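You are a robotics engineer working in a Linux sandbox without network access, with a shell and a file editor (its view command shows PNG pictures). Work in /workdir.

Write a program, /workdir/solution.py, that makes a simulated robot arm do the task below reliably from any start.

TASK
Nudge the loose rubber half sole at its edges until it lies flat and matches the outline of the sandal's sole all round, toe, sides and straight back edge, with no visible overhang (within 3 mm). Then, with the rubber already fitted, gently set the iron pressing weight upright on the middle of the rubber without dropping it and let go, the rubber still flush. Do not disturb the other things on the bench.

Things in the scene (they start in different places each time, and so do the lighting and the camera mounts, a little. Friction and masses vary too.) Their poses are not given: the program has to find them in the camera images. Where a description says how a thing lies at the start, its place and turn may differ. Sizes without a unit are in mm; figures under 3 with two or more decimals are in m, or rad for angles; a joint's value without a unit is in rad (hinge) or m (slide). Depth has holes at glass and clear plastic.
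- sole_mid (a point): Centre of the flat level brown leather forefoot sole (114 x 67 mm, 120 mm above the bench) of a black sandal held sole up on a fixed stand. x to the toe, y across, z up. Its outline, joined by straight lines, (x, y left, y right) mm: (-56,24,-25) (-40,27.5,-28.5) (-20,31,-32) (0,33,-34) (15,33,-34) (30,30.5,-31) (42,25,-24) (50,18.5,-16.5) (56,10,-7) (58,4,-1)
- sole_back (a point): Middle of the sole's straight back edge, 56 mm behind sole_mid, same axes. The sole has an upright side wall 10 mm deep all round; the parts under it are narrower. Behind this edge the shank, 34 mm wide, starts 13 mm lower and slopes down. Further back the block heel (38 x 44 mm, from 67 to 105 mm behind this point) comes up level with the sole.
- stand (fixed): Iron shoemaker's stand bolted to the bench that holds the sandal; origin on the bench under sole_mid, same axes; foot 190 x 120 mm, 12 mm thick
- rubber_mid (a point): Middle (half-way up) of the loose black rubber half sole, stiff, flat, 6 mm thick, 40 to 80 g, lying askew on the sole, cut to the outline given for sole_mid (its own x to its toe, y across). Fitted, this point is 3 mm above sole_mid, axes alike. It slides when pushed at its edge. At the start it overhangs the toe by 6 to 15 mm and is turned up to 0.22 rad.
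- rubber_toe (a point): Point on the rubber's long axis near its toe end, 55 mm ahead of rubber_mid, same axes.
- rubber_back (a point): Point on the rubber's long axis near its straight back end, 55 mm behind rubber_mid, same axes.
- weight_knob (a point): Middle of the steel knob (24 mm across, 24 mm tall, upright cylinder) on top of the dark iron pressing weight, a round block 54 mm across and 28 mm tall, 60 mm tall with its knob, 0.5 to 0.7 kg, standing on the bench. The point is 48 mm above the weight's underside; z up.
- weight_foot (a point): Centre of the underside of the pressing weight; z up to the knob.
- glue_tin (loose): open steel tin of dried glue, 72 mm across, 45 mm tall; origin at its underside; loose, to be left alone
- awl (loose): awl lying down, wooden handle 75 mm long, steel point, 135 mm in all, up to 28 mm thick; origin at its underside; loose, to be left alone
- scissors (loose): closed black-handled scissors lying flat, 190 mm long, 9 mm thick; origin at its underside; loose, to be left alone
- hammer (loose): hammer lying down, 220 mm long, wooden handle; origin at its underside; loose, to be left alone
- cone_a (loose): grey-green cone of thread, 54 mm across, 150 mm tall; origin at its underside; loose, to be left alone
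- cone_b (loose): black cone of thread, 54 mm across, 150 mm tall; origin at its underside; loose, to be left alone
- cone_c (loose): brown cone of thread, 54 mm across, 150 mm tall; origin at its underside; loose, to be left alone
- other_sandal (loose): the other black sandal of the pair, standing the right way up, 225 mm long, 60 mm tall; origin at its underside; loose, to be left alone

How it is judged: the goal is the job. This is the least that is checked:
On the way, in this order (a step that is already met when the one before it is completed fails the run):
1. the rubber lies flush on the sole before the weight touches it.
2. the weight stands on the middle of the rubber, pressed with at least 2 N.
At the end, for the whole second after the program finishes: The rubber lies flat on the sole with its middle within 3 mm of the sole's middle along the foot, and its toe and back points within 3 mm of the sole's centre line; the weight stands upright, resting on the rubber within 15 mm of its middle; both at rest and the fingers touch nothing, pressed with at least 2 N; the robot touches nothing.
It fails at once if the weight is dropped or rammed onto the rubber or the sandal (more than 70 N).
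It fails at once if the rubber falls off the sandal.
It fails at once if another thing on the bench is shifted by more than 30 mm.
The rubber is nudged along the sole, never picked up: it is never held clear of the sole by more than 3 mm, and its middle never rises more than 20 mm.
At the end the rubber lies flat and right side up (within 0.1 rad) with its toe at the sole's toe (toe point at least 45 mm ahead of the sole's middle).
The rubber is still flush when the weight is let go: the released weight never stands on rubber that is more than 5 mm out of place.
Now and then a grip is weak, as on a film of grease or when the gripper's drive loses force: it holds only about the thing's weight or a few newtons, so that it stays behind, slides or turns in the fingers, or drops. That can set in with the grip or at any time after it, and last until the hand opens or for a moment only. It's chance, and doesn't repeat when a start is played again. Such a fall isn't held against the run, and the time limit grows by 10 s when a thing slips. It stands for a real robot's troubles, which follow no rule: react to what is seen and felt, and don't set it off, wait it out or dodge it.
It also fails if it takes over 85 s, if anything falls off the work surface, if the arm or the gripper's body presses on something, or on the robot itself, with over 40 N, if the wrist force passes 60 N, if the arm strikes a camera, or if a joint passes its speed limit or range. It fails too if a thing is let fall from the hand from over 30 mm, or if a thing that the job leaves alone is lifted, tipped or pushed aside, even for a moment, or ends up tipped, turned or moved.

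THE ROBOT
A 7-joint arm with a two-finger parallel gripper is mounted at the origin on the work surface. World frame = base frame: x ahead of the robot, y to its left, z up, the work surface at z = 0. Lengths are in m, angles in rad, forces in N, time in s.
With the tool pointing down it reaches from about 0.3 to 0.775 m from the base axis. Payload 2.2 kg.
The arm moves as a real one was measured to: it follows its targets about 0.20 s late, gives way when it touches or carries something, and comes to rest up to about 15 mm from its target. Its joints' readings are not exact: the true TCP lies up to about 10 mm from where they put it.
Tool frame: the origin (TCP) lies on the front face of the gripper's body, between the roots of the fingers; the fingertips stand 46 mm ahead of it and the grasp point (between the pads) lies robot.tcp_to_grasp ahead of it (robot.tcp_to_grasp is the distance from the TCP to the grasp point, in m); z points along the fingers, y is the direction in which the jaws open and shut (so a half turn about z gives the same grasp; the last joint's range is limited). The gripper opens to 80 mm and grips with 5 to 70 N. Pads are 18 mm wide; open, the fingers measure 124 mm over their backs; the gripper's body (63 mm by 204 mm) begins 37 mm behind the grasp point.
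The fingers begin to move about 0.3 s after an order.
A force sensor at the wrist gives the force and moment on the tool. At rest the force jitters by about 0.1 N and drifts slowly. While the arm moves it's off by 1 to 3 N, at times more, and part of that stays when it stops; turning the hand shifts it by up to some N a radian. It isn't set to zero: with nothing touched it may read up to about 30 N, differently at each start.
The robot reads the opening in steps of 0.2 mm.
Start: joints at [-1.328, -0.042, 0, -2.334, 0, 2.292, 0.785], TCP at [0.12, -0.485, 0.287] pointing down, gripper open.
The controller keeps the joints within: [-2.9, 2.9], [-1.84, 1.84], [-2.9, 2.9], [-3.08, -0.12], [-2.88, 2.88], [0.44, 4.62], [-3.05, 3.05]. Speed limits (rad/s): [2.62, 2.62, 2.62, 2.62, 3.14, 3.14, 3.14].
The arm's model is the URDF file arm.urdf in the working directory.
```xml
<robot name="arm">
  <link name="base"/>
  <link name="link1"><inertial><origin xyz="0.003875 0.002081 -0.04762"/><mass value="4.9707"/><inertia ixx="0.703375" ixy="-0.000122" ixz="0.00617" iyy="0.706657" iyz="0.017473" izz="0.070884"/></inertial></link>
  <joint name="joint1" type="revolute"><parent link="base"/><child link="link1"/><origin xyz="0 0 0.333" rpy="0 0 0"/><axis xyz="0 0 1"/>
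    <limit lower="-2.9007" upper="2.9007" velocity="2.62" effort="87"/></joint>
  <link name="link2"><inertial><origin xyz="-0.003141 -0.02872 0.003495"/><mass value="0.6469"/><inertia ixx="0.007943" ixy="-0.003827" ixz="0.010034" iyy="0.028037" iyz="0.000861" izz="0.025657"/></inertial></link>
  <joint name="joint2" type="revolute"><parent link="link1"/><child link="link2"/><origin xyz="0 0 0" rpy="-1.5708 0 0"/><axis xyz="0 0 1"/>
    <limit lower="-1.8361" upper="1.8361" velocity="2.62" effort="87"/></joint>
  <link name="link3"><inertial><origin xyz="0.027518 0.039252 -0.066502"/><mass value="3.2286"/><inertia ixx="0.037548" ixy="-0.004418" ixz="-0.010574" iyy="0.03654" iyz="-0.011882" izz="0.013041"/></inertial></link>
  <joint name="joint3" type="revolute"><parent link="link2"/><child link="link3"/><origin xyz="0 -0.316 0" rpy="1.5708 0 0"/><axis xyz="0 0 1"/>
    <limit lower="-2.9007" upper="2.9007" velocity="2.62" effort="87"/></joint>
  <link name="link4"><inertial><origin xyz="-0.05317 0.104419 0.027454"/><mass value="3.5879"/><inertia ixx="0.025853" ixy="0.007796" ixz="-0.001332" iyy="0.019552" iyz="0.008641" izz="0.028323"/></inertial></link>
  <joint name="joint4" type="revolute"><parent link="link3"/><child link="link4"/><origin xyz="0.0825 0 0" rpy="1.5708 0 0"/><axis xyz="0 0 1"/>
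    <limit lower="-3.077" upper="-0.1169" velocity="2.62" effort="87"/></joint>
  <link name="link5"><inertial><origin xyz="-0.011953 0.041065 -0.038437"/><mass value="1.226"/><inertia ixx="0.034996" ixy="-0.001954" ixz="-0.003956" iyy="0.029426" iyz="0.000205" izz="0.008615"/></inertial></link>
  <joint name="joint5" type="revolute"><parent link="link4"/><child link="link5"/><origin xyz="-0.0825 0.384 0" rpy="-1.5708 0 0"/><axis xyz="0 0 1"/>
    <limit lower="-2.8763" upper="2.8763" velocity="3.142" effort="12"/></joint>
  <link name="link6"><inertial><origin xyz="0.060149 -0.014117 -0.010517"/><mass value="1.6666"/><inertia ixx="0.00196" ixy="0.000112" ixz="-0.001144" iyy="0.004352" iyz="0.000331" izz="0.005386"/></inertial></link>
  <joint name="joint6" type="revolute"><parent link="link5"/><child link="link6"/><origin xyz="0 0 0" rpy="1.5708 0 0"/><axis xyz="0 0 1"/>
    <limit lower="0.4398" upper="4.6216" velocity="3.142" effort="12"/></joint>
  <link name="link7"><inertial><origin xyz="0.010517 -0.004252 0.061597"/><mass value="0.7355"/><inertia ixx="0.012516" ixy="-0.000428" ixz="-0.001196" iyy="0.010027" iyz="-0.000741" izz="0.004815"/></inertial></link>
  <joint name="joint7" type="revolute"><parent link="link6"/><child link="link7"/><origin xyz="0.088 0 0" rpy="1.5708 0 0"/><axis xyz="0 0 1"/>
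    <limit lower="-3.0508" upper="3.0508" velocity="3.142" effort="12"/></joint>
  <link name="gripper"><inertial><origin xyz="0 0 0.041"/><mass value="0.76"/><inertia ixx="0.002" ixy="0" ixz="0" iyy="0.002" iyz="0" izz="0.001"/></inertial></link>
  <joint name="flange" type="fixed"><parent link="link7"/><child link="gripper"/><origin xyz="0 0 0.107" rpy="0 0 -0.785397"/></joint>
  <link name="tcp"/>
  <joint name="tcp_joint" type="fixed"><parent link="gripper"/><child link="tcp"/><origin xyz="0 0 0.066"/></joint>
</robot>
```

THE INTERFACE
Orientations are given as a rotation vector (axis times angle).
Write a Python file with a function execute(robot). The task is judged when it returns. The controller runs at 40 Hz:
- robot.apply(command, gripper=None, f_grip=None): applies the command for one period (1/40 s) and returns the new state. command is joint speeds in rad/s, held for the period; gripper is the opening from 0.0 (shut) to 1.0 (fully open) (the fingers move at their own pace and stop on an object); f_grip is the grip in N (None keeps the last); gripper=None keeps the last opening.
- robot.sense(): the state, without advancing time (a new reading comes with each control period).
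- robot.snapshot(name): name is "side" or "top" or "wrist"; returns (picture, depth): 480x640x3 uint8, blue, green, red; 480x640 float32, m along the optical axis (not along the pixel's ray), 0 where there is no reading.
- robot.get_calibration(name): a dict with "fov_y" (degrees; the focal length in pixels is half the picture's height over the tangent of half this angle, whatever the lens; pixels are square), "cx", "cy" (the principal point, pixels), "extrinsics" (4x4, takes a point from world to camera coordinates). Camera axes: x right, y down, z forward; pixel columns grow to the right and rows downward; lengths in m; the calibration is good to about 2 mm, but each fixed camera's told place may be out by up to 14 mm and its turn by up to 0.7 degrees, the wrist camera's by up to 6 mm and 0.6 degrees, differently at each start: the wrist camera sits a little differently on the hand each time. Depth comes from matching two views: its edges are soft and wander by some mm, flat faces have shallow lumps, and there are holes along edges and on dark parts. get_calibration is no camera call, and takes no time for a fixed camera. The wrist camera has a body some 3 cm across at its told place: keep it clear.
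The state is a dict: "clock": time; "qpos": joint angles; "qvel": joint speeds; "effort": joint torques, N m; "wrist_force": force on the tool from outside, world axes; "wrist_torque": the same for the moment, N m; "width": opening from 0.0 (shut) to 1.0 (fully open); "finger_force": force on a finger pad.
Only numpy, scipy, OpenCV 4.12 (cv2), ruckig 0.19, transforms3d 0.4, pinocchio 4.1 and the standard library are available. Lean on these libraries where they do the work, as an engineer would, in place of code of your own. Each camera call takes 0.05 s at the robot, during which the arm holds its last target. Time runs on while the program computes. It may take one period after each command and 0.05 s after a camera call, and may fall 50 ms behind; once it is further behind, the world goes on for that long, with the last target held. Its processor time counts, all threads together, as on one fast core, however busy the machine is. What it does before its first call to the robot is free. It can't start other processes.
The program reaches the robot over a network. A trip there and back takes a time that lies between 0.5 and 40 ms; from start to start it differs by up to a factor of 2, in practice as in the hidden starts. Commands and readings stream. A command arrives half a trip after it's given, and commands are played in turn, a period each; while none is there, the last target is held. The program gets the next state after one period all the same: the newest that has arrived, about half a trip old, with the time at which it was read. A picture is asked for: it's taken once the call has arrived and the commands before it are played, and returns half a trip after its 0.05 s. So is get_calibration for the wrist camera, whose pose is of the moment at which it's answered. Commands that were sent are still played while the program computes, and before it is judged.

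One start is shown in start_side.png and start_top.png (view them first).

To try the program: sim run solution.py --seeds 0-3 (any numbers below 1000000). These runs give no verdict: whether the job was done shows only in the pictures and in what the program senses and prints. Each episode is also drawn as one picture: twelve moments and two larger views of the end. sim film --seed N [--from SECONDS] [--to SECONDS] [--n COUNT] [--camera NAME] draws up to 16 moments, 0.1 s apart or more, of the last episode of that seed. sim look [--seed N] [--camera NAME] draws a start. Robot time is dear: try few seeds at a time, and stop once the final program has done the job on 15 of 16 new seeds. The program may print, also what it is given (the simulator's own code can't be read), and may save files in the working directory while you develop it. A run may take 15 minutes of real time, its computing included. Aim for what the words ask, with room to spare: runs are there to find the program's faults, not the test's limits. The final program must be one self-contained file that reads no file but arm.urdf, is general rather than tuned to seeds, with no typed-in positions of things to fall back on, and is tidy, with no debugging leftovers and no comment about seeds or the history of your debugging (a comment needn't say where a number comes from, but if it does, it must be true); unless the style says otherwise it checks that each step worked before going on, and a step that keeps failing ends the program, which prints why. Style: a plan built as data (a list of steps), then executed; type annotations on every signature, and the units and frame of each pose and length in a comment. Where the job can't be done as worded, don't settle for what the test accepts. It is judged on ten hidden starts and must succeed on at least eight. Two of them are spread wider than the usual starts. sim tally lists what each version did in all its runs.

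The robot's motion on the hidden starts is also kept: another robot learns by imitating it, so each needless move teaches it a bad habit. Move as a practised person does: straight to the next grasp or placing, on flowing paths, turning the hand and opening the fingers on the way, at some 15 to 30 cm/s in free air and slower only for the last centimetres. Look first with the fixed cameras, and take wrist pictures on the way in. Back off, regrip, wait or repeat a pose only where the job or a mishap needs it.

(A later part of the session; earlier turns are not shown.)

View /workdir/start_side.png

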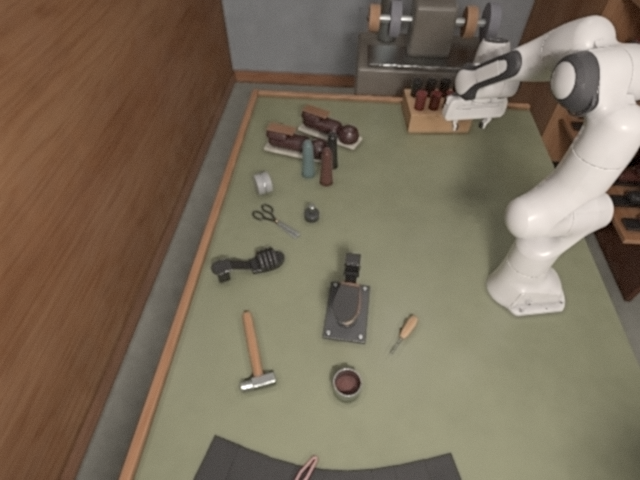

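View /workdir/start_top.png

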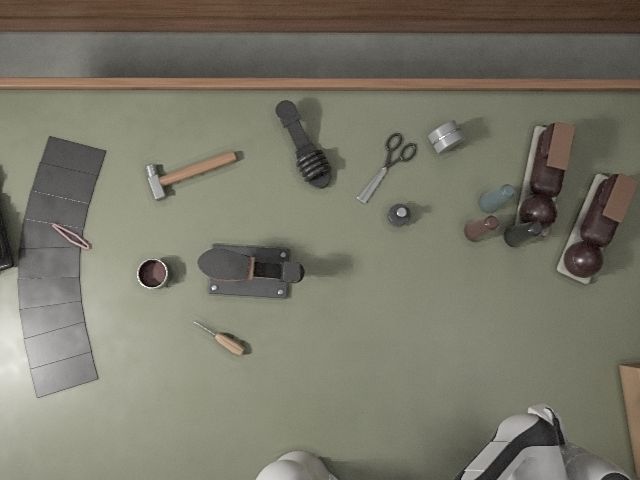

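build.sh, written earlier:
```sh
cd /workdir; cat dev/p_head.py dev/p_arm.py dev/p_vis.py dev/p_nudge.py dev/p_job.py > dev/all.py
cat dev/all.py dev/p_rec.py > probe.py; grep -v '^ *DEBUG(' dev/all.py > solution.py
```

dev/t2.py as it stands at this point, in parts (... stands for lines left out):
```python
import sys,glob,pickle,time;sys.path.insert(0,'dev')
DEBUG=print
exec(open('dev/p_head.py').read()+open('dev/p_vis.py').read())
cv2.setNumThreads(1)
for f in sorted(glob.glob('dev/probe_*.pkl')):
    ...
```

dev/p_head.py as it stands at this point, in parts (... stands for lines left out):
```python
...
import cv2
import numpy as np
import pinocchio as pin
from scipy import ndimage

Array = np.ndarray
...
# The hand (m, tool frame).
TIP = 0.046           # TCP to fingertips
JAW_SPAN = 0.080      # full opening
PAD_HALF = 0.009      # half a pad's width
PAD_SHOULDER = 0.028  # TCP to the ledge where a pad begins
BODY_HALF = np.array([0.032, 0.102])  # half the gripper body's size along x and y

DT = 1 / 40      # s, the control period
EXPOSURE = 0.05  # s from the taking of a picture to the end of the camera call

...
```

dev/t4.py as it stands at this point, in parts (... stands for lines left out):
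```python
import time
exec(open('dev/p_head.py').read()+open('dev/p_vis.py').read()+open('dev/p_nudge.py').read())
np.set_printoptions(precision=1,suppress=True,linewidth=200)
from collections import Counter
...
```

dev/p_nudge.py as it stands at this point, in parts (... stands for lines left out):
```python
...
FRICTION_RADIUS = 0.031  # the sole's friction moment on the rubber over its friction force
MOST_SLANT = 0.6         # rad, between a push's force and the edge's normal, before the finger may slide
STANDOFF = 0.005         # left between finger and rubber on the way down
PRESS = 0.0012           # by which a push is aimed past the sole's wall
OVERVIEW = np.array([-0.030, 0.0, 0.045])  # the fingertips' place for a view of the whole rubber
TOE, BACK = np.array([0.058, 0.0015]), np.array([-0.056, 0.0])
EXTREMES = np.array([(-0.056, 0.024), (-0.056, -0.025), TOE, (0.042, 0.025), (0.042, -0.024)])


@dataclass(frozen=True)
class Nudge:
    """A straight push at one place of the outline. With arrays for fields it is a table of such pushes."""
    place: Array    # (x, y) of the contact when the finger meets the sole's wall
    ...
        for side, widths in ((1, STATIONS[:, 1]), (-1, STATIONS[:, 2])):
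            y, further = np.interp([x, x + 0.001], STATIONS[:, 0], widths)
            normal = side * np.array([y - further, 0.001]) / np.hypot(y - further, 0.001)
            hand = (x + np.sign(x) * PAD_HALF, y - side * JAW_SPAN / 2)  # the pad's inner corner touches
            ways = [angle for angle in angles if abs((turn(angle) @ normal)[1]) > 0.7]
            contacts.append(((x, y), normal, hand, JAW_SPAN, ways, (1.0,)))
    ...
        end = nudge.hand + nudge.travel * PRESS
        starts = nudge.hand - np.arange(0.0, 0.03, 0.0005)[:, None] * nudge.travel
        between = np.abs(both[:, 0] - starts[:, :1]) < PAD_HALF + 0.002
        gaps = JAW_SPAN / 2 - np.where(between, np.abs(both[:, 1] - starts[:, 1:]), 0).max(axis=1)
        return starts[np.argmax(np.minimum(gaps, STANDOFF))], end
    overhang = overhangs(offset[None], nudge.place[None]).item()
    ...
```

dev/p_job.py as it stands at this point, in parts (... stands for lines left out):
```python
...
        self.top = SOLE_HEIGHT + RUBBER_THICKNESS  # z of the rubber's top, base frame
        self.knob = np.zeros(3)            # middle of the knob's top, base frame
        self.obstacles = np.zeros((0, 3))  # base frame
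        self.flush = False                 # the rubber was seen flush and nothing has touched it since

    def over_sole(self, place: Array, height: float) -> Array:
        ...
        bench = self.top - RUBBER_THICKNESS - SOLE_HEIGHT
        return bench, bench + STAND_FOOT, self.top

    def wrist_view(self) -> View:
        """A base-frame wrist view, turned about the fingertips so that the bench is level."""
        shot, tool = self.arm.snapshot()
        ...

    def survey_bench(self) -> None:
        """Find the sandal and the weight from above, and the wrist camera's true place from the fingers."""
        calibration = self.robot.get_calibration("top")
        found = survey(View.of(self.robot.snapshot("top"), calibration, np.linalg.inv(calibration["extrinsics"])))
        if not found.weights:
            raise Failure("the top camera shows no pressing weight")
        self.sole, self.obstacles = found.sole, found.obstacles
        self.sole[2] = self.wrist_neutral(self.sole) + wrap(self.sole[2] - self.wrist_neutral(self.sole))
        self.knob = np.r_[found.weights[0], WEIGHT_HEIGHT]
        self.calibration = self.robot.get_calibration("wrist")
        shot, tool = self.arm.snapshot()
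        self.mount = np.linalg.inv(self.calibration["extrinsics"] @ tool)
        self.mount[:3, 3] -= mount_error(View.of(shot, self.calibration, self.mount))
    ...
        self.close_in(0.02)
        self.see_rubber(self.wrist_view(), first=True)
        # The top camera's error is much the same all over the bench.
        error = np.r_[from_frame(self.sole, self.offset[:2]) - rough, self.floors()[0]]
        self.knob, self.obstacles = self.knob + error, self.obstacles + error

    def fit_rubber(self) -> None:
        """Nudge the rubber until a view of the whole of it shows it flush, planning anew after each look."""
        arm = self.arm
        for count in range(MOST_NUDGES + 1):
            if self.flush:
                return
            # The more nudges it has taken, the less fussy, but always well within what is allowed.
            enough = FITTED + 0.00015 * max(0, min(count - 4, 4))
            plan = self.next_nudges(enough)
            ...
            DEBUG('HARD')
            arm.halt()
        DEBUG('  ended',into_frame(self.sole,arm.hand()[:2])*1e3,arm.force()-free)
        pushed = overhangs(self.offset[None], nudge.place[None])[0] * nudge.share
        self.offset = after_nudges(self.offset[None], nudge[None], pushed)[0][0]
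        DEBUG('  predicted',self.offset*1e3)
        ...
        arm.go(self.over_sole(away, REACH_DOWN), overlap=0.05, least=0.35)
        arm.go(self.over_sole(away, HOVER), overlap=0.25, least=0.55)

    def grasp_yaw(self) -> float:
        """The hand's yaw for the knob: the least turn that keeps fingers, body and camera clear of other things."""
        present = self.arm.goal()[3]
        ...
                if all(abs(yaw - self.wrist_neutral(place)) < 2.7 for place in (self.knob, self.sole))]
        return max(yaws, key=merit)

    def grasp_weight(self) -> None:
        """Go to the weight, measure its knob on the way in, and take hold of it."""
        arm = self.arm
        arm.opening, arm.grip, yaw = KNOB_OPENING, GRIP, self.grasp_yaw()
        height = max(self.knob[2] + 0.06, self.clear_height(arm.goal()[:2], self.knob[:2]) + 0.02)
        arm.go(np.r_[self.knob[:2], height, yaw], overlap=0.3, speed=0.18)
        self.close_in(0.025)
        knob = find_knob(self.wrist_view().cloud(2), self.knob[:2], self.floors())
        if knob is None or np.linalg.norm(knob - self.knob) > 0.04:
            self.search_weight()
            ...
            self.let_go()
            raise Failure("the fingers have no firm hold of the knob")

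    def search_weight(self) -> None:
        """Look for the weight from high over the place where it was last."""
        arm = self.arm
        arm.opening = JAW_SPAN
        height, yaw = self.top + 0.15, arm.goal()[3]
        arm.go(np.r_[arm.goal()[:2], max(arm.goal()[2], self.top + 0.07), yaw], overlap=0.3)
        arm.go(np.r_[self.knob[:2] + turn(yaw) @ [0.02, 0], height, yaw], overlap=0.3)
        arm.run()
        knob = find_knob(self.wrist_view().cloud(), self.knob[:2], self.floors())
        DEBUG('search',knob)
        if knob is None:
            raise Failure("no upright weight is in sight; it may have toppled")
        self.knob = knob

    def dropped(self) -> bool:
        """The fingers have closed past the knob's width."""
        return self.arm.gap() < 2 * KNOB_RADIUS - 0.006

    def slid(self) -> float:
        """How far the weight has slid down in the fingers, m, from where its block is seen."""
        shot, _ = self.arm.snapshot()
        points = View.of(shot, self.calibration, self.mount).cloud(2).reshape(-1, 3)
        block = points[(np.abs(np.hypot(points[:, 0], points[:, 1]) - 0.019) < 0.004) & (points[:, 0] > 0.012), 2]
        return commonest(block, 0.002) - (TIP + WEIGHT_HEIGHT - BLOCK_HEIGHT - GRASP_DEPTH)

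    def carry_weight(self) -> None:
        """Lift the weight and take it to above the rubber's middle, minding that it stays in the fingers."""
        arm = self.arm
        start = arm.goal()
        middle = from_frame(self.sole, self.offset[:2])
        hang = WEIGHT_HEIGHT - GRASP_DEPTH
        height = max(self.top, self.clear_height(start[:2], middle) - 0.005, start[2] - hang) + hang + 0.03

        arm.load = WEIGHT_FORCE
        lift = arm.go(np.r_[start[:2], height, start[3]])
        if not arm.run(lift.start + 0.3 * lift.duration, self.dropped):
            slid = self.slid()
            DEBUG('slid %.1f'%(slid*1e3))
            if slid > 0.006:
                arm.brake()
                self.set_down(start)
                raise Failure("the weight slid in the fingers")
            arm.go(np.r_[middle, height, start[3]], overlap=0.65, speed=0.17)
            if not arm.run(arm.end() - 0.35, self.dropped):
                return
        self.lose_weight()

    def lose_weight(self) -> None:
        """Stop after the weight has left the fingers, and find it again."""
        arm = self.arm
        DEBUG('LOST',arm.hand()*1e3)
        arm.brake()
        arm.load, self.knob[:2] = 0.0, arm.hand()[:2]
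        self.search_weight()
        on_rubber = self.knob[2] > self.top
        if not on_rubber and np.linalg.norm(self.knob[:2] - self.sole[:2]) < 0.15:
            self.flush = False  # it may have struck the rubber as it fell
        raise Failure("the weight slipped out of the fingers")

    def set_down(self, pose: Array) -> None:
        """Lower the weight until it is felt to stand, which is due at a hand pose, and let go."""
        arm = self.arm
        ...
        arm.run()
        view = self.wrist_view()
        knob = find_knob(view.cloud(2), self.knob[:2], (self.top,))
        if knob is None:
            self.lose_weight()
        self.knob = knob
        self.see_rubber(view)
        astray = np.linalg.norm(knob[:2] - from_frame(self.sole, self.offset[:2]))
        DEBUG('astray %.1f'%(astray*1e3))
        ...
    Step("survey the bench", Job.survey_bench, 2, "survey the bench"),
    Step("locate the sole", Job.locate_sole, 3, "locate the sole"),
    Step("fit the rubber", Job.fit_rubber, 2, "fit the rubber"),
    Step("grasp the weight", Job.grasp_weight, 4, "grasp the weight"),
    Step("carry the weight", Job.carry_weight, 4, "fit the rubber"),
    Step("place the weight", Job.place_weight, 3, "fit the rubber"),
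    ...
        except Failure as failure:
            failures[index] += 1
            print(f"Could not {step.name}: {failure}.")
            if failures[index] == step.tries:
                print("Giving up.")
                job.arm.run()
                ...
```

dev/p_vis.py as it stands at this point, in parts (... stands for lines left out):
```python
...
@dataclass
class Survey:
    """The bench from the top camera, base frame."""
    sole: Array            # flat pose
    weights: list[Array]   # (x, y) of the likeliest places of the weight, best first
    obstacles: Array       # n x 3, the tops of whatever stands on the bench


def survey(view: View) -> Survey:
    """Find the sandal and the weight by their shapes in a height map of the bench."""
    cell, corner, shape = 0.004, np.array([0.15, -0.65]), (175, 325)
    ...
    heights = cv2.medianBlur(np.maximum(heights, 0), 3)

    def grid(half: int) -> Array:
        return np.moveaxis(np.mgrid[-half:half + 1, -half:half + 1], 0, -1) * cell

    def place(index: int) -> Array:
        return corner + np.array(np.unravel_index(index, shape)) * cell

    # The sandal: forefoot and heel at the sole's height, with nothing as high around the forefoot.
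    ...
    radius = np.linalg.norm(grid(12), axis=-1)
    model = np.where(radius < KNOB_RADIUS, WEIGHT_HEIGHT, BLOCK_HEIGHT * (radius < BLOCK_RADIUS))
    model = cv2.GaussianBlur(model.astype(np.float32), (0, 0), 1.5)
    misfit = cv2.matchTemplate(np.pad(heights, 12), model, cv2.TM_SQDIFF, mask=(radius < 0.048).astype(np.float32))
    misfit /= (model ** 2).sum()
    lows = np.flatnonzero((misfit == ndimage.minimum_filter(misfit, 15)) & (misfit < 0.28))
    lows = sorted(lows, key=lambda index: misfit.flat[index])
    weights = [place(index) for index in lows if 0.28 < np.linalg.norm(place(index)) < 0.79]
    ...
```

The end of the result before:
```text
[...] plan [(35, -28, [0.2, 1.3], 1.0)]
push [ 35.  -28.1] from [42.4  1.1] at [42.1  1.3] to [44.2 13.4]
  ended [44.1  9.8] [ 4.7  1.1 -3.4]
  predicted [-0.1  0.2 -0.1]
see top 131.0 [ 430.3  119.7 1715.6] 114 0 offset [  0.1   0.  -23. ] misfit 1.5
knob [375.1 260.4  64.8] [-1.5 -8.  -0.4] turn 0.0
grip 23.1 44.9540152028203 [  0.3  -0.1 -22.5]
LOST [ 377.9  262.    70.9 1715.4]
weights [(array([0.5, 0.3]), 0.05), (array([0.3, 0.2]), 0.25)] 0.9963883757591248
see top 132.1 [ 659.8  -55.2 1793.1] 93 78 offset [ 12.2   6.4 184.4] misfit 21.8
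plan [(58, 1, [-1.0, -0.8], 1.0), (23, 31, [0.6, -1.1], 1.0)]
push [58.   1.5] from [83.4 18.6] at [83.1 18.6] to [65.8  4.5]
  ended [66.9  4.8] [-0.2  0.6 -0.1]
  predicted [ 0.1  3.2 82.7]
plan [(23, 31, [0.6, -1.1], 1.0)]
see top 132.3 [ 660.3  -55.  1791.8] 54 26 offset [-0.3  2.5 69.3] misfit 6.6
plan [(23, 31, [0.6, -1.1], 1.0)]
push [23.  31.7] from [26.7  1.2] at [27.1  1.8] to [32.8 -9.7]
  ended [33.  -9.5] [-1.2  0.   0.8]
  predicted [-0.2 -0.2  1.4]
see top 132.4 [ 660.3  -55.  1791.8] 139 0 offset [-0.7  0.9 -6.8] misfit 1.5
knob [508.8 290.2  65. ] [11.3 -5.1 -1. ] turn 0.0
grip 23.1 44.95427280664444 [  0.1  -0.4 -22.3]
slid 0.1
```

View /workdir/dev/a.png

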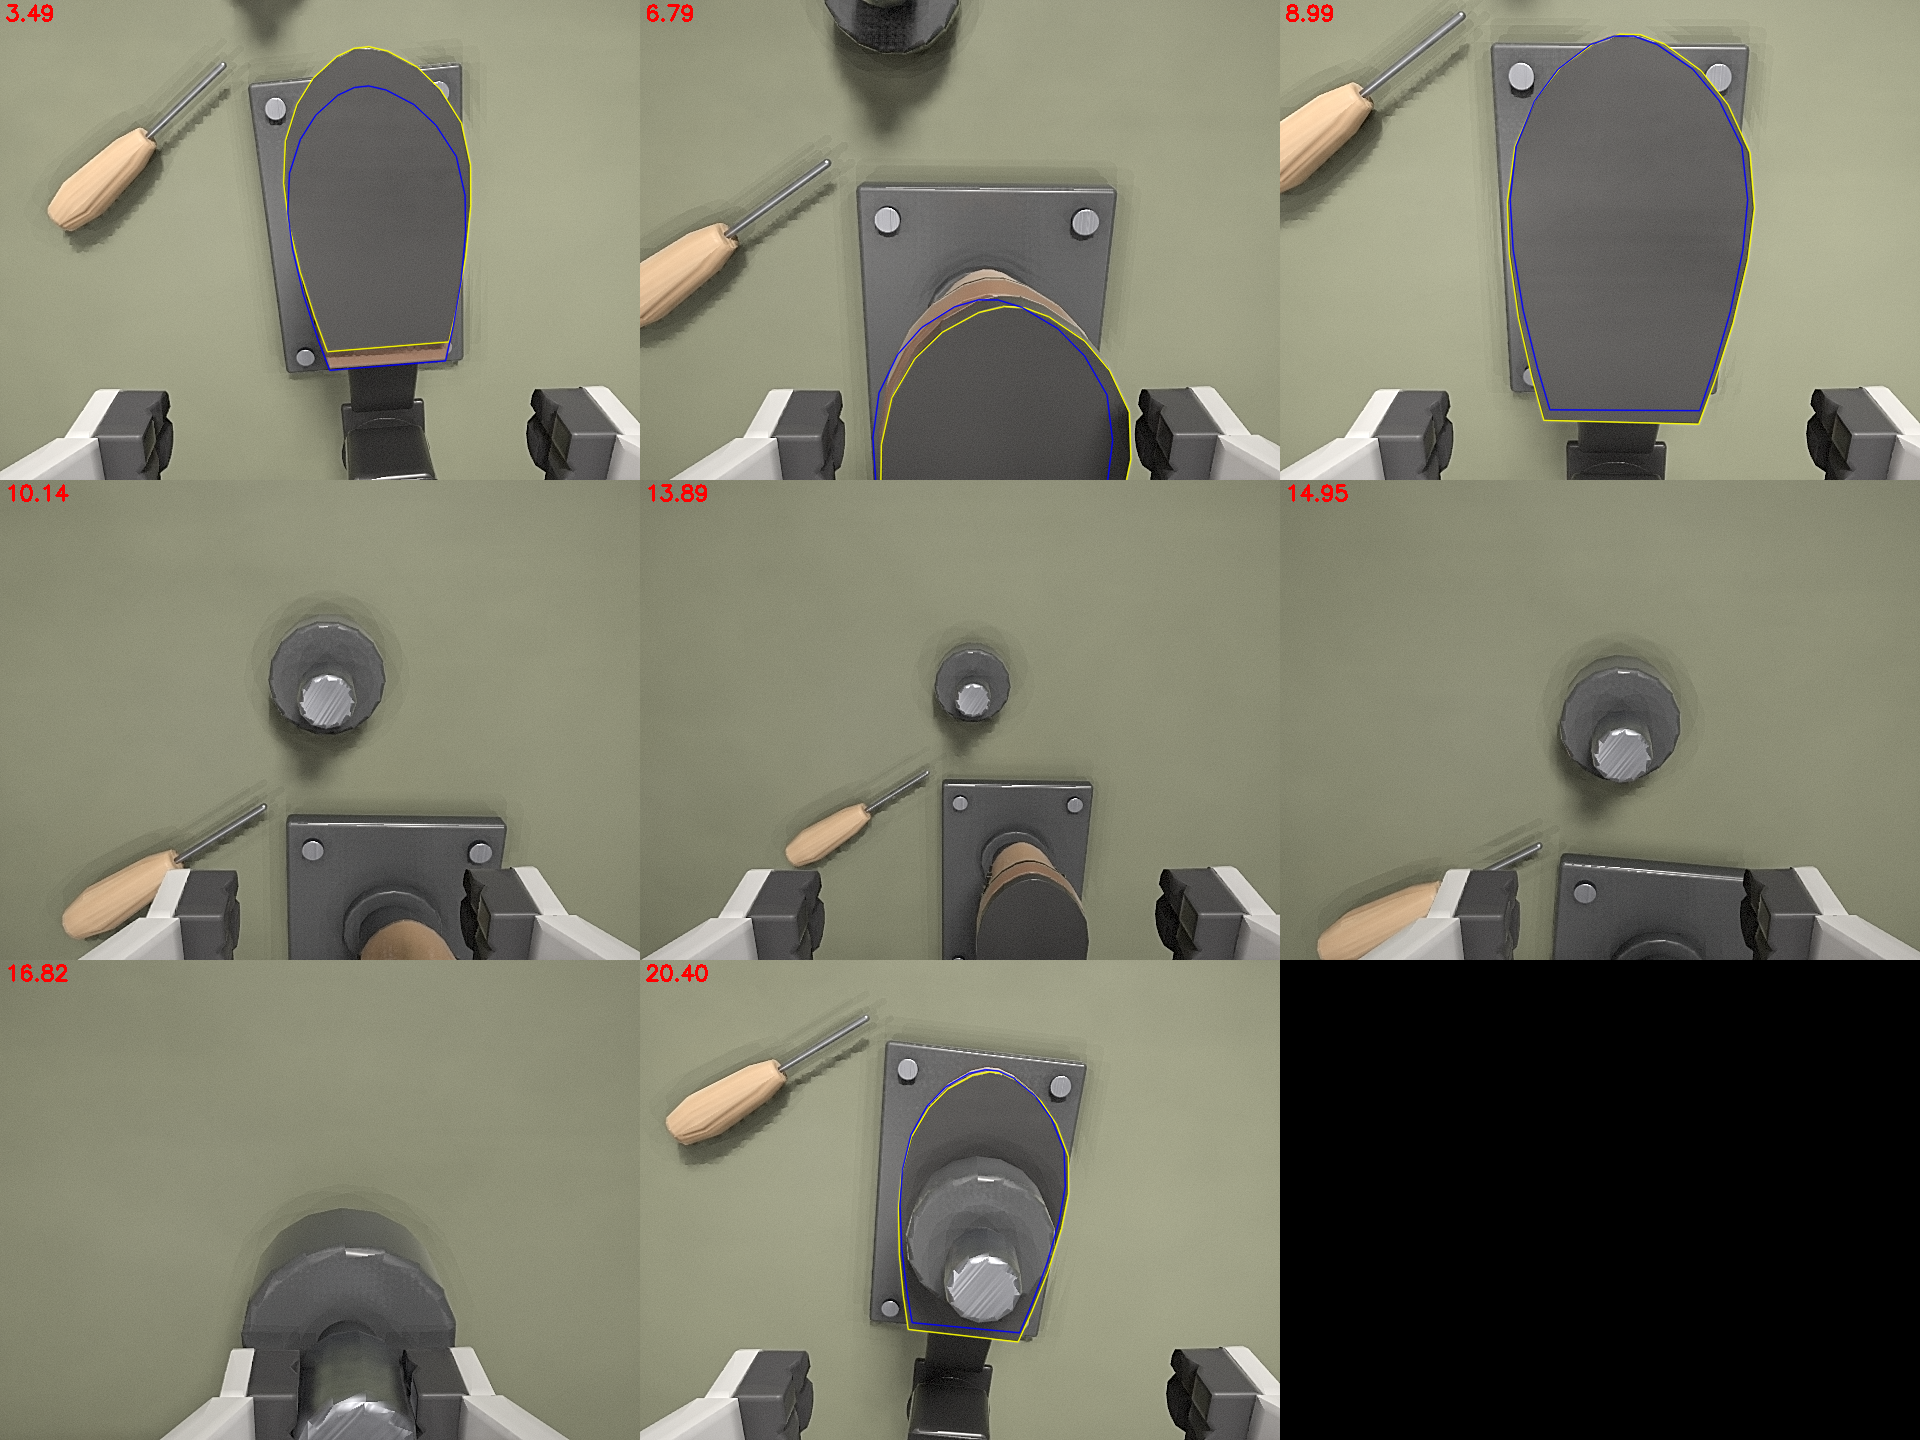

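```bash
cd /workdir; python3 - <<'E'
def R(a,b):
    global s
    assert a in s,a
    s=s.replace(a,b)
s=open('dev/p_head.py').read()
R("from scipy import ndimage","from scipy import ndimage, optimize")
R("PAD_HALF = 0.009      # half a pad's width\n","PAD_HALF = 0.009      # half a pad's width\nPAD_FACE = 0.0405     # the middle to a pad's face, fully open\n")
R('''def wrap(''','''class Hopeless(Failure):
    """A failure that trying again cannot mend."""


def wrap(''')
open('dev/p_head.py','w').write(s)

s=open('dev/p_nudge.py').read()
R("y - side * JAW_SPAN / 2)","y - side * PAD_FACE)");R("gaps = JAW_SPAN / 2 -","gaps = PAD_FACE -");R("PRESS = 0.0012","PRESS = 0.0015")
open('dev/p_nudge.py','w').write(s)

s=open('dev/p_vis.py').read()
R('''@dataclass
class Survey''','''def toppled_surface(guess: Array, points: Array, lean: float) -> Array:
    """Distances of points (x, y, height over the bench) from a weight on its side; see find_toppled for the pose."""
    along, across = into_frame(guess, points[:, :2]).T
    axial = along * np.cos(lean) - points[:, 2] * np.sin(lean)  # from the block's top face toward the knob
    radial = np.hypot(across, along * np.sin(lean) + points[:, 2] * np.cos(lean) - BLOCK_RADIUS)
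    block = np.maximum(np.abs(axial + BLOCK_HEIGHT / 2) - BLOCK_HEIGHT / 2, radial - BLOCK_RADIUS)
    knob = np.maximum(np.abs(axial) - (WEIGHT_HEIGHT - BLOCK_HEIGHT), radial - KNOB_RADIUS)
    return np.minimum(block, knob)


def find_toppled(cloud: Array, bench: float) -> Array | None:
    """Flat pose (base frame) of a weight on its side: where its block's upper rim rests, x toward the knob."""
    heights = cloud[..., 2] - bench
    mask = cv2.morphologyEx(((heights > 0.016) & (heights < 0.075)).astype(np.uint8), cv2.MORPH_CLOSE, np.ones((3, 3)))
    count, labels = cv2.connectedComponents(mask)
    best_miss, best = 0.002, None
    for label in range(1, count):
        points = cloud[(labels == label) & np.isfinite(heights)] - [0, 0, bench]
        if len(points) < 200 or points[:, 2].max() < 0.048 or points[:, :2].std(axis=0).max() > 0.025:
            continue
        points = points[::len(points) // 200]
        # It lies on the block's side, or leans on the end of its knob.
        for lean in (0.0, np.arctan2(BLOCK_RADIUS - KNOB_RADIUS, WEIGHT_HEIGHT - BLOCK_HEIGHT)):
            for yaw in np.arange(6) * np.pi / 3:
                fit = optimize.least_squares(toppled_surface, np.r_[points[:, :2].mean(axis=0), yaw], loss="soft_l1",
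                                             f_scale=0.002, x_scale=[1, 1, 40], max_nfev=20, args=(points, lean))
                if np.abs(fit.fun).mean() < best_miss:
                    best_miss, best = np.abs(fit.fun).mean(), fit.x
                    DEBUG('toppled',best*1e3,round(lean,2),round(best_miss*1e3,2))
    return best


@dataclass
class Survey''')
open('dev/p_vis.py','w').write(s)

s=open('dev/p_job.py').read()
R('''        pushed = overhangs(''','''        if nudge.opening == 0 and nudge.share == 1:  # the end wall has been felt, which beats having seen it
            short = np.clip(into_frame(self.sole, arm.hand()[:2])[0] - nudge.hand[0], -0.001, 0.001)
            self.sole = np.r_[from_frame(self.sole, [0.7 * short, 0.0]), self.sole[2]]
        pushed = overhangs(''')
R('''        self.knob, self.obstacles = self.knob + error, self.obstacles + error
''','''        self.knob, self.obstacles = self.knob + error, self.obstacles + error
''')
R('''        self.knob = np.r_[found.weights[0], WEIGHT_HEIGHT]
''','''        self.knob = np.r_[found.weights[0], WEIGHT_HEIGHT]
        self.obstacles = found.obstacles[np.hypot(*(found.obstacles[:, :2] - self.knob[:2]).T) > 0.045]
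''')
R("        self.sole, self.obstacles = found.sole, found.obstacles\n","        self.sole = found.sole\n")
a=s.index("    def grasp_yaw");b=s.index("    def grasp_weight")
s=s[:a]+'''    def room(self, pose: Array) -> float:
        """The least gap (m, up to 0.035) between other things and the fingers, body or camera at a hand pose."""
        # Middle (x, y in the hand's flat frame), half size, and the underside's height over the fingertips.
        parts = [((0, 0), (PAD_HALF, KNOB_OPENING / 2 + 0.022), 0.0), ((0, 0), BODY_HALF, TIP),
                 (self.mount[:2, 3] * [1, -1], (0.02, 0.02), TIP - self.mount[2, 3] - 0.025)]
        room = 0.035
        for middle, half, underside in parts:
            tall = self.obstacles[self.obstacles[:, 2] > pose[2] + underside - 0.02, :2]
            gaps = np.maximum(np.abs(into_frame(pose[[0, 1, 3]], tall) - middle) - half, 0)
            room = np.hypot(*gaps.T).min(initial=room)
        return room

    def best_yaw(self, yaws: Array, places: list[Array]) -> float:
        """Of some yaws, the least turn that leaves the hand room with its fingertips at all the places (x, y, z)."""
        present = self.arm.goal()[3]
        yaws = [yaw for yaw in yaws if all(abs(yaw - self.wrist_neutral(p)) < 2.7 for p in (*places, self.sole))]
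        return max(yaws, key=lambda yaw: min(self.room(np.r_[p, yaw]) for p in places) - 0.003 * abs(yaw - present))

'''+s[b:]
R('''        arm.opening, arm.grip, yaw = KNOB_OPENING, GRIP, self.grasp_yaw()
''','''        arm.opening, arm.grip = KNOB_OPENING, GRIP
        yaw = self.best_yaw(arm.goal()[3] + np.arange(-30, 31) * 0.1, [self.knob - [0, 0, GRASP_DEPTH]])
''')
R('''        height = max(self.knob[2] + 0.06, self.clear_height(arm.goal()[:2], self.knob[:2]) + 0.02)
''','''        height = max(self.knob[2] + 0.06, self.clear_height(arm.goal()[:2], self.knob[:2]) + 0.02)
        if arm.goal()[2] < min(height, self.top):  # back among the things after a slip: rise before turning
            arm.go(np.r_[arm.goal()[:2], height, arm.goal()[3]], overlap=0.3)
''')
a=s.index("    def search_weight");b=s.index("    def dropped")
s=s[:a]+'''    def search_weight(self) -> None:
        """Look for the weight from high over the place where it was last; stand it up if it has toppled."""
        arm = self.arm
        for _ in range(4):
            arm.opening, yaw = KNOB_OPENING, arm.goal()[3]
            if arm.goal()[2] < self.top + 0.05:
                arm.go(np.r_[arm.goal()[:2], self.top + 0.07, yaw], overlap=0.3)
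            arm.go(np.r_[self.knob[:2] + turn(yaw) @ [0.04, 0], self.top + 0.19, yaw], overlap=0.4)
            arm.run()
            cloud = self.wrist_view().cloud()
            knob = find_knob(cloud, self.knob[:2], self.floors())
            DEBUG('search',knob)
            if knob is not None:
                self.knob = knob
                if knob[2] < self.top and np.linalg.norm(knob[:2] - self.sole[:2]) < 0.2:
                    self.flush = False  # it may have struck the rubber as it fell
                return
            toppled = find_toppled(cloud, self.floors()[0])
            if toppled is not None:
                self.stand_up(toppled)
            elif not self.spot_from_above():
                raise Hopeless("the weight is nowhere to be seen")
        raise Hopeless("the weight cannot be stood up again")

    def spot_from_above(self) -> bool:
        """Take as the weight's place whatever has newly appeared on the bench, in the top camera's view."""
        tops = top_points(self.top_view(), 0.035, 0.07) + self.top_error
        tops = tops[spatial.KDTree(self.obstacles[:, :2]).query(tops[:, :2])[0] > 0.02]
        crowds = spatial.KDTree(tops[:, :2]).query_ball_point(tops[:, :2], 0.03, return_length=True)
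        if crowds.max(initial=0) < 25:
            return False
        self.knob[:2] = tops[crowds.argmax(), :2]
        return REACH[0] < np.linalg.norm(self.knob[:2]) < REACH[1]

    def stand_up(self, toppled: Array) -> None:
        """Tip the weight, lying at a flat pose, onto its foot: the fingers straddle the knob and push the block."""
        arm, bench = self.arm, self.floors()[0]
        start = np.r_[from_frame(toppled, [0.042, 0]), bench + 0.039]
        end = np.r_[from_frame(toppled, [-0.042, 0]), bench + 0.048]
        foot = np.r_[from_frame(toppled, [-BLOCK_HEIGHT - BLOCK_RADIUS, 0]), bench + BLOCK_HEIGHT]
        yaw = self.best_yaw(toppled[2] + np.arange(-3, 4) * np.pi, [start, end, foot])
        if min(self.room(np.r_[place, yaw]) for place in (start, end, foot)) < 0.008:
            raise Hopeless("the weight has toppled where there is no room to stand it up")
        arm.opening = 2 * KNOB_RADIUS + 0.008
        arm.go(np.r_[start[:2], self.top + 0.04, yaw], overlap=0.3)
        arm.go(np.r_[start, yaw], overlap=0.25, speed=0.1)
        arm.run()
        free = arm.force(6)
        arm.go(np.r_[end, yaw], speed=0.04)
        if arm.run(stop=lambda: np.linalg.norm(arm.force() - free) > 20):
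            arm.halt()
        self.knob = np.r_[foot[:2], bench + WEIGHT_HEIGHT]

'''+s[b:]
a=s.index("    def lose_weight");b=s.index("    def set_down")
s=s[:a]+'''    def lose_weight(self) -> None:
        """Stop after the weight has left the fingers, and find it again unless it has merely stayed behind."""
        arm = self.arm
        DEBUG('LOST',arm.hand()*1e3)
        arm.brake()
        arm.load = 0.0
        if np.linalg.norm(arm.hand()[:3] - self.knob) > 0.05:
            self.knob[:2] = arm.hand()[:2]
            self.search_weight()
        raise Failure("the weight slipped out of the fingers")

'''+s[b:]
R('''            if slid > 0.006:
''','''            if slid > GRASP_DEPTH - 0.003:
                self.lose_weight()
            if slid > 0.006:
''')
R('''        if knob is None:
            self.lose_weight()
        self.knob = knob
        self.see''','''        if knob is None:
            self.search_weight()
            raise Failure("the weight does not stand on the rubber")
        self.knob = knob
        self.see''')
R('''        calibration = self.robot.get_calibration("top")
        found = survey(View.of(self.robot.snapshot("top"), calibration, np.linalg.inv(calibration["extrinsics"])))
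''','''        found = survey(self.top_view())
''')
R('''    def wrist_view(''','''    def top_view(self) -> View:
        """A base-frame view from the top camera."""
        calibration = self.robot.get_calibration("top")
        return View.of(self.robot.snapshot("top"), calibration, np.linalg.inv(calibration["extrinsics"]))

    def wrist_view(''')
R('''        error = np.r_[from_frame(self.sole, self.offset[:2]) - rough, self.floors()[0]]
        self.knob, self.obstacles = self.knob + error, self.obstacles + error
''','''        self.top_error = np.r_[from_frame(self.sole, self.offset[:2]) - rough, self.floors()[0]]
        self.knob, self.obstacles = self.knob + self.top_error, self.obstacles + self.top_error
''')
R('''        self.flush = False                 #''','''        self.top_error = np.zeros(3)       # to add to what the top camera sees, base frame
        self.flush = False                 #''')
R("top_points(self.top_view(), 0.035, 0.07)","map_points(height_map(self.top_view()), 0.035, 0.07)")
R("if failures[index] == step.tries:","if failures[index] == step.tries or isinstance(failure, Hopeless):")
R('Job.grasp_weight, 4, "grasp the weight"','Job.grasp_weight, 4, "fit the rubber"')
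R('''            if self.flush:
                return
''','''            if self.flush:
                return
''')
open('dev/p_job.py','w').write(s)

s=open('dev/p_head.py').read()
R("ndimage, optimize","ndimage, optimize, spatial")
R("DT = 1 / 40 ","REACH = (0.28, 0.79)  # m from the base's axis, with the fingers down\nDT = 1 / 40 ")
open('dev/p_head.py','w').write(s)
s=open('dev/p_vis.py').read()
a=s.index("def survey(");b=s.index("    def grid(")
s=s[:a]+'''MAP_CELL, MAP_CORNER, MAP_SHAPE = 0.004, np.array([0.15, -0.65]), (175, 325)  # m; m, base frame; cells in x and y


def height_map(view: View) -> Array:
    """Heights over the bench (m) on the map's grid, from a base-frame view of it; the arm is left out."""
    points = view.cloud().reshape(-1, 3)
    cells = np.floor((np.nan_to_num(points[:, :2]) - MAP_CORNER) / MAP_CELL)
    points = points[((cells >= 0) & (cells < MAP_SHAPE)).all(axis=1)]
    level, bench = bench_tilt(points[::9])
    eye = view.pose[:3, 3]
    points = (points - eye) @ level.T + eye - [0, 0, (level @ (bench - eye) + eye)[2]]
    cells = np.round((points[:, :2] - MAP_CORNER) / MAP_CELL).astype(int)
    keep = ((cells >= 0) & (cells < MAP_SHAPE)).all(axis=1) & (points[:, 2] < 0.2)
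    heights = np.zeros(MAP_SHAPE, np.float32)
    np.maximum.at(heights, tuple(cells[keep].T), points[keep, 2].astype(np.float32))
    return cv2.medianBlur(heights, 3)


def map_points(heights: Array, lowest: float, highest: float) -> Array:
    """The points (n x 3, base frame) of a height map that lie between two heights."""
    chosen = (heights > lowest) & (heights < highest)
    return np.c_[MAP_CORNER + np.argwhere(chosen) * MAP_CELL, heights[chosen]]


def survey(view: View) -> Survey:
    """Find the sandal and the weight by their shapes in a height map of the bench."""
    heights = height_map(view)

'''+s[b:]
R("0, -1) * cell","0, -1) * MAP_CELL");R("return corner + np.array(np.unravel_index(index, shape)) * cell","return MAP_CORNER + np.array(np.unravel_index(index, MAP_SHAPE)) * MAP_CELL")
a=s.index("    lows = np.flatnonzero(");
s=s[:a]+'''    reachable = np.abs(np.linalg.norm(MAP_CORNER + np.moveaxis(np.indices(MAP_SHAPE), 0, -1) * MAP_CELL, axis=-1)
                       - np.mean(REACH)) < np.ptp(REACH) / 2
    likeliest = int(np.where(reachable, unlikeness, np.inf).argmin())
    DEBUG('weight',place(likeliest)*1e3,round(float(unlikeness.flat[likeliest]),2),round(best[0],2))
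    if unlikeness.flat[likeliest] > 0.4:
        raise Failure("the top camera shows no pressing weight")
    others = map_points(heights, 0.018, np.inf)
    return Survey(sole, place(likeliest), others[np.hypot(*(others[:, :2] - place(likeliest)).T) > 0.045])


'''
R("    misfit = cv2.matchTemplate(np.pad(heights, 12), model, cv2.TM_SQDIFF, mask=(radius < 0.048).astype(np.float32))\n    misfit /= (model ** 2).sum()","    disc = (radius < 0.048).astype(np.float32)\n    unlikeness = cv2.matchTemplate(np.pad(heights, 12), model, cv2.TM_SQDIFF, mask=disc) / (model ** 2).sum()")
a=s.index("    sole: Array            # flat");b=s.index("\n\nMAP_CELL")
s=s[:a]+'''    sole: Array       # flat pose
    weight: Array     # (x, y), m
    obstacles: Array  # n x 3, m: the tops of whatever else stands on the bench
'''+s[b:]
open('dev/p_vis.py','w').write(s)
s=open('dev/p_job.py').read()
R('''        if not found.weights:
            raise Failure("the top camera shows no pressing weight")
        self.sole = found.sole
''','''        self.sole, self.obstacles = found.sole, found.obstacles
''')
R('''found.weights[0], WEIGHT_HEIGHT]
        self.obstacles = found.obstacles[np.hypot(*(found.obstacles[:, :2] - self.knob[:2]).T) > 0.045]
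''','''found.weight, WEIGHT_HEIGHT]
''')
open('dev/p_job.py','w').write(s)
E
sh dev/build.sh
mk(){ (cat probe.py; echo "T0,T1,GG,FF=$2"; cat dev/inj.py) > $1; }
mk inj_b.py "1.2,1.5,.32,5"
sim run inj_b.py --seeds 9,11,12 | grep -v -e plan -e push -e predicted
```

```text
seed 9: ran (24.63 s, 0.5 s of it while the program computed)
  peaks (forces smoothed over 0.04 s; joint_speed as a share of its limit): {'wrist_N': 8.46, 'joint_speed': 0.29}
  printed:
    0.00 weight [510. 298.] 0.05 1.0
    3.80 see top 132.1 [ 659.8  -55.3 1792.3] 111 75 offset [ 12.2   6.4 185.1] misfit 21.9
    6.20   ended [67.   4.7] [-0.9  0.7 -0.1]
    7.20 see top 132.3 [ 660.4  -55.1 1791. ] 63 26 offset [-0.2  2.5 75.2] misfit 6.9
    8.32   ended [32.8 -9.4] [-1.1  0.3  0.1]
    9.40 see top 132.4 [ 660.4  -55.1 1791. ] 134 0 offset [-0.7  0.9 -8.9] misfit 1.7
    11.40 knob [508.7 290.   65. ] [11.2 -5.2 -1.1] turn 0.0
    13.03 grip 23.1 44.95743138715625 [  0.1  -0.4 -22.3]
    13.50 slid 0.1
    14.95 LOST [ 598.1   84.6  206.2 1790.1]
    16.38 search [0.5 0.1 0.1]
    Could not carry the weight: the weight slipped out of the fingers.
    17.61 knob [533.9 128.   64.8] [0.9 2.7 0.2] turn 0.0
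    19.01 grip 23.1 44.94571767747402 [  0.2  -0.1 -22.4]
    19.48 slid 0.2
    21.91 touch [ 0.1  0.3  0.6 -0.3] 5.5 23.0
    23.23 see top 132.2 [ 660.4  -55.1 1791. ] 76 0 offset [-0.5  1.1 -8.3] misfit 1.7
    23.23 astray 1.7
    Done: the weight stands on the rubber, which is flush within 1.7 mm.
    rec 29949
seed 11: ran (47.24 s, 1.31 s of it while the program computed)
  peaks (forces smoothed over 0.04 s; joint_speed as a share of its limit): {'wrist_N': 8.73, 'joint_speed': 0.48}
  printed:
    0.00 weight [ 502. -390.] 0.05 1.0
    3.99 see top 131.5 [ 511.1  168.  1194.6] 69 73 offset [   8.4    6.4 -169. ] misfit 20.1
    4.97 see top 131.5 [ 511.4  168.3 1193.3] 69 76 offset [   7.9    6.4 -162.7] misfit 19.4
    6.22   ended [-24.7  -9.1] [-0.8  1.5  0.2]
    8.49   ended [66.2  1.1] [ 1.4  1.  -0.9]
    9.74 see top 131.4 [ 511.2  167.8 1193.1] 71 0 offset [-1.3 -1.8  6.4] misfit 2.6
    11.02   ended [-24.9   7.9] [ 0.1 -0.3 -1.1]
    11.77 see top 131.9 [ 511.2  167.8 1193.1] 120 0 offset [-0.3 -0.1  2.7] misfit 0.4
    14.30 knob [ 509.1 -392.5   66. ] [-7.2 -6.6  0.5] turn 0.7
    15.90 grip 23.0 45.050848089158535 [  0.1   0.8 -22.4]
    16.38 slid 0.9
    17.85 LOST [ 511.2 -237.   206.2 1893.8]
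    19.10 search None
    19.10 toppled [ 437.7 -292.5 2874.7] 0.44 1.04
    19.10 toppled [ 437.7 -292.5 2877.9] 0.44 1.04
    27.06 search None
    27.06 toppled [ 476.3 -308.  3240.9] 0.0 0.86
    34.00 search None
    34.00 toppled [ 520.  -306.1 3496.1] 0.0 0.77
    40.92 search None
    40.92 toppled [ 561.  -293.8 3795.6] 0.0 0.87
    Could not carry the weight: the weight cannot be stood up again.
    Giving up.
    rec 32890
seed 12: ran (44.38 s, 1.12 s of it while the program computed)
  peaks (forces smoothed over 0.04 s; joint_speed as a share of its limit): {'wrist_N': 7.2, 'joint_speed': 0.37}
  printed:
    0.00 weight [ 558. -210.] 0.06 0.99
    4.38 see top 132.5 [ 598.6  213.7 1293.7] 83 46 offset [   9.7   -4.  -153.3] misfit 17.1
    7.03   ended [66.8  0.4] [ 3.9  2.1 -0.6]
    8.28 see top 132.4 [ 598.6  213.6 1293.7] 86 0 offset [ -0.3   0.7 -27.5] misfit 2.4
    9.66   ended [-55.4 -14.3] [-2.1 -0.7  1.3]
    10.51 see top 132.7 [ 598.6  213.6 1293.7] 75 0 offset [-0.1  0.2 11.1] misfit 0.9
    12.42 knob [ 568.6 -209.8   65.9] [-4.4  0.2 -0.6] turn 0.0
    14.02 grip 23.1 44.9546030536294 [  0.1   0.5 -22.3]
    14.49 slid 0.9
    15.94 LOST [ 582.8   -6.   206.1 1294.5]
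    17.19 search None
    17.19 toppled [ 482.6  -84.8 3338.8] 0.44 1.34
    17.19 toppled [ 482.6  -84.7 3363. ] 0.44 1.33
    24.38 search None
    24.38 toppled [ 516.6  -73.2 2880.3] 0.0 0.9
    24.38 toppled [ 516.6  -73.2 2880.3] 0.0 0.9
    31.27 search None
    31.27 toppled [ 554.7  -80.7 2407.2] 0.0 0.74
    31.27 toppled [ 554.7  -80.7 2407.2] 0.0 0.74
    38.15 search None
    38.15 toppled [ 585.7 -106.7 1902.8] 0.0 0.93
    38.15 toppled [ 585.7 -106.7 1902.8] 0.0 0.93
    Could not carry the weight: the weight cannot be stood up again.
    Giving up.
    rec 48389
seed 9 drawn, picture: /workdir/pics/film_27_9.png
seed 11 drawn, picture: /workdir/pics/film_27_11.png
seed 12 drawn, picture: /workdir/pics/film_27_12.png
3 run
```

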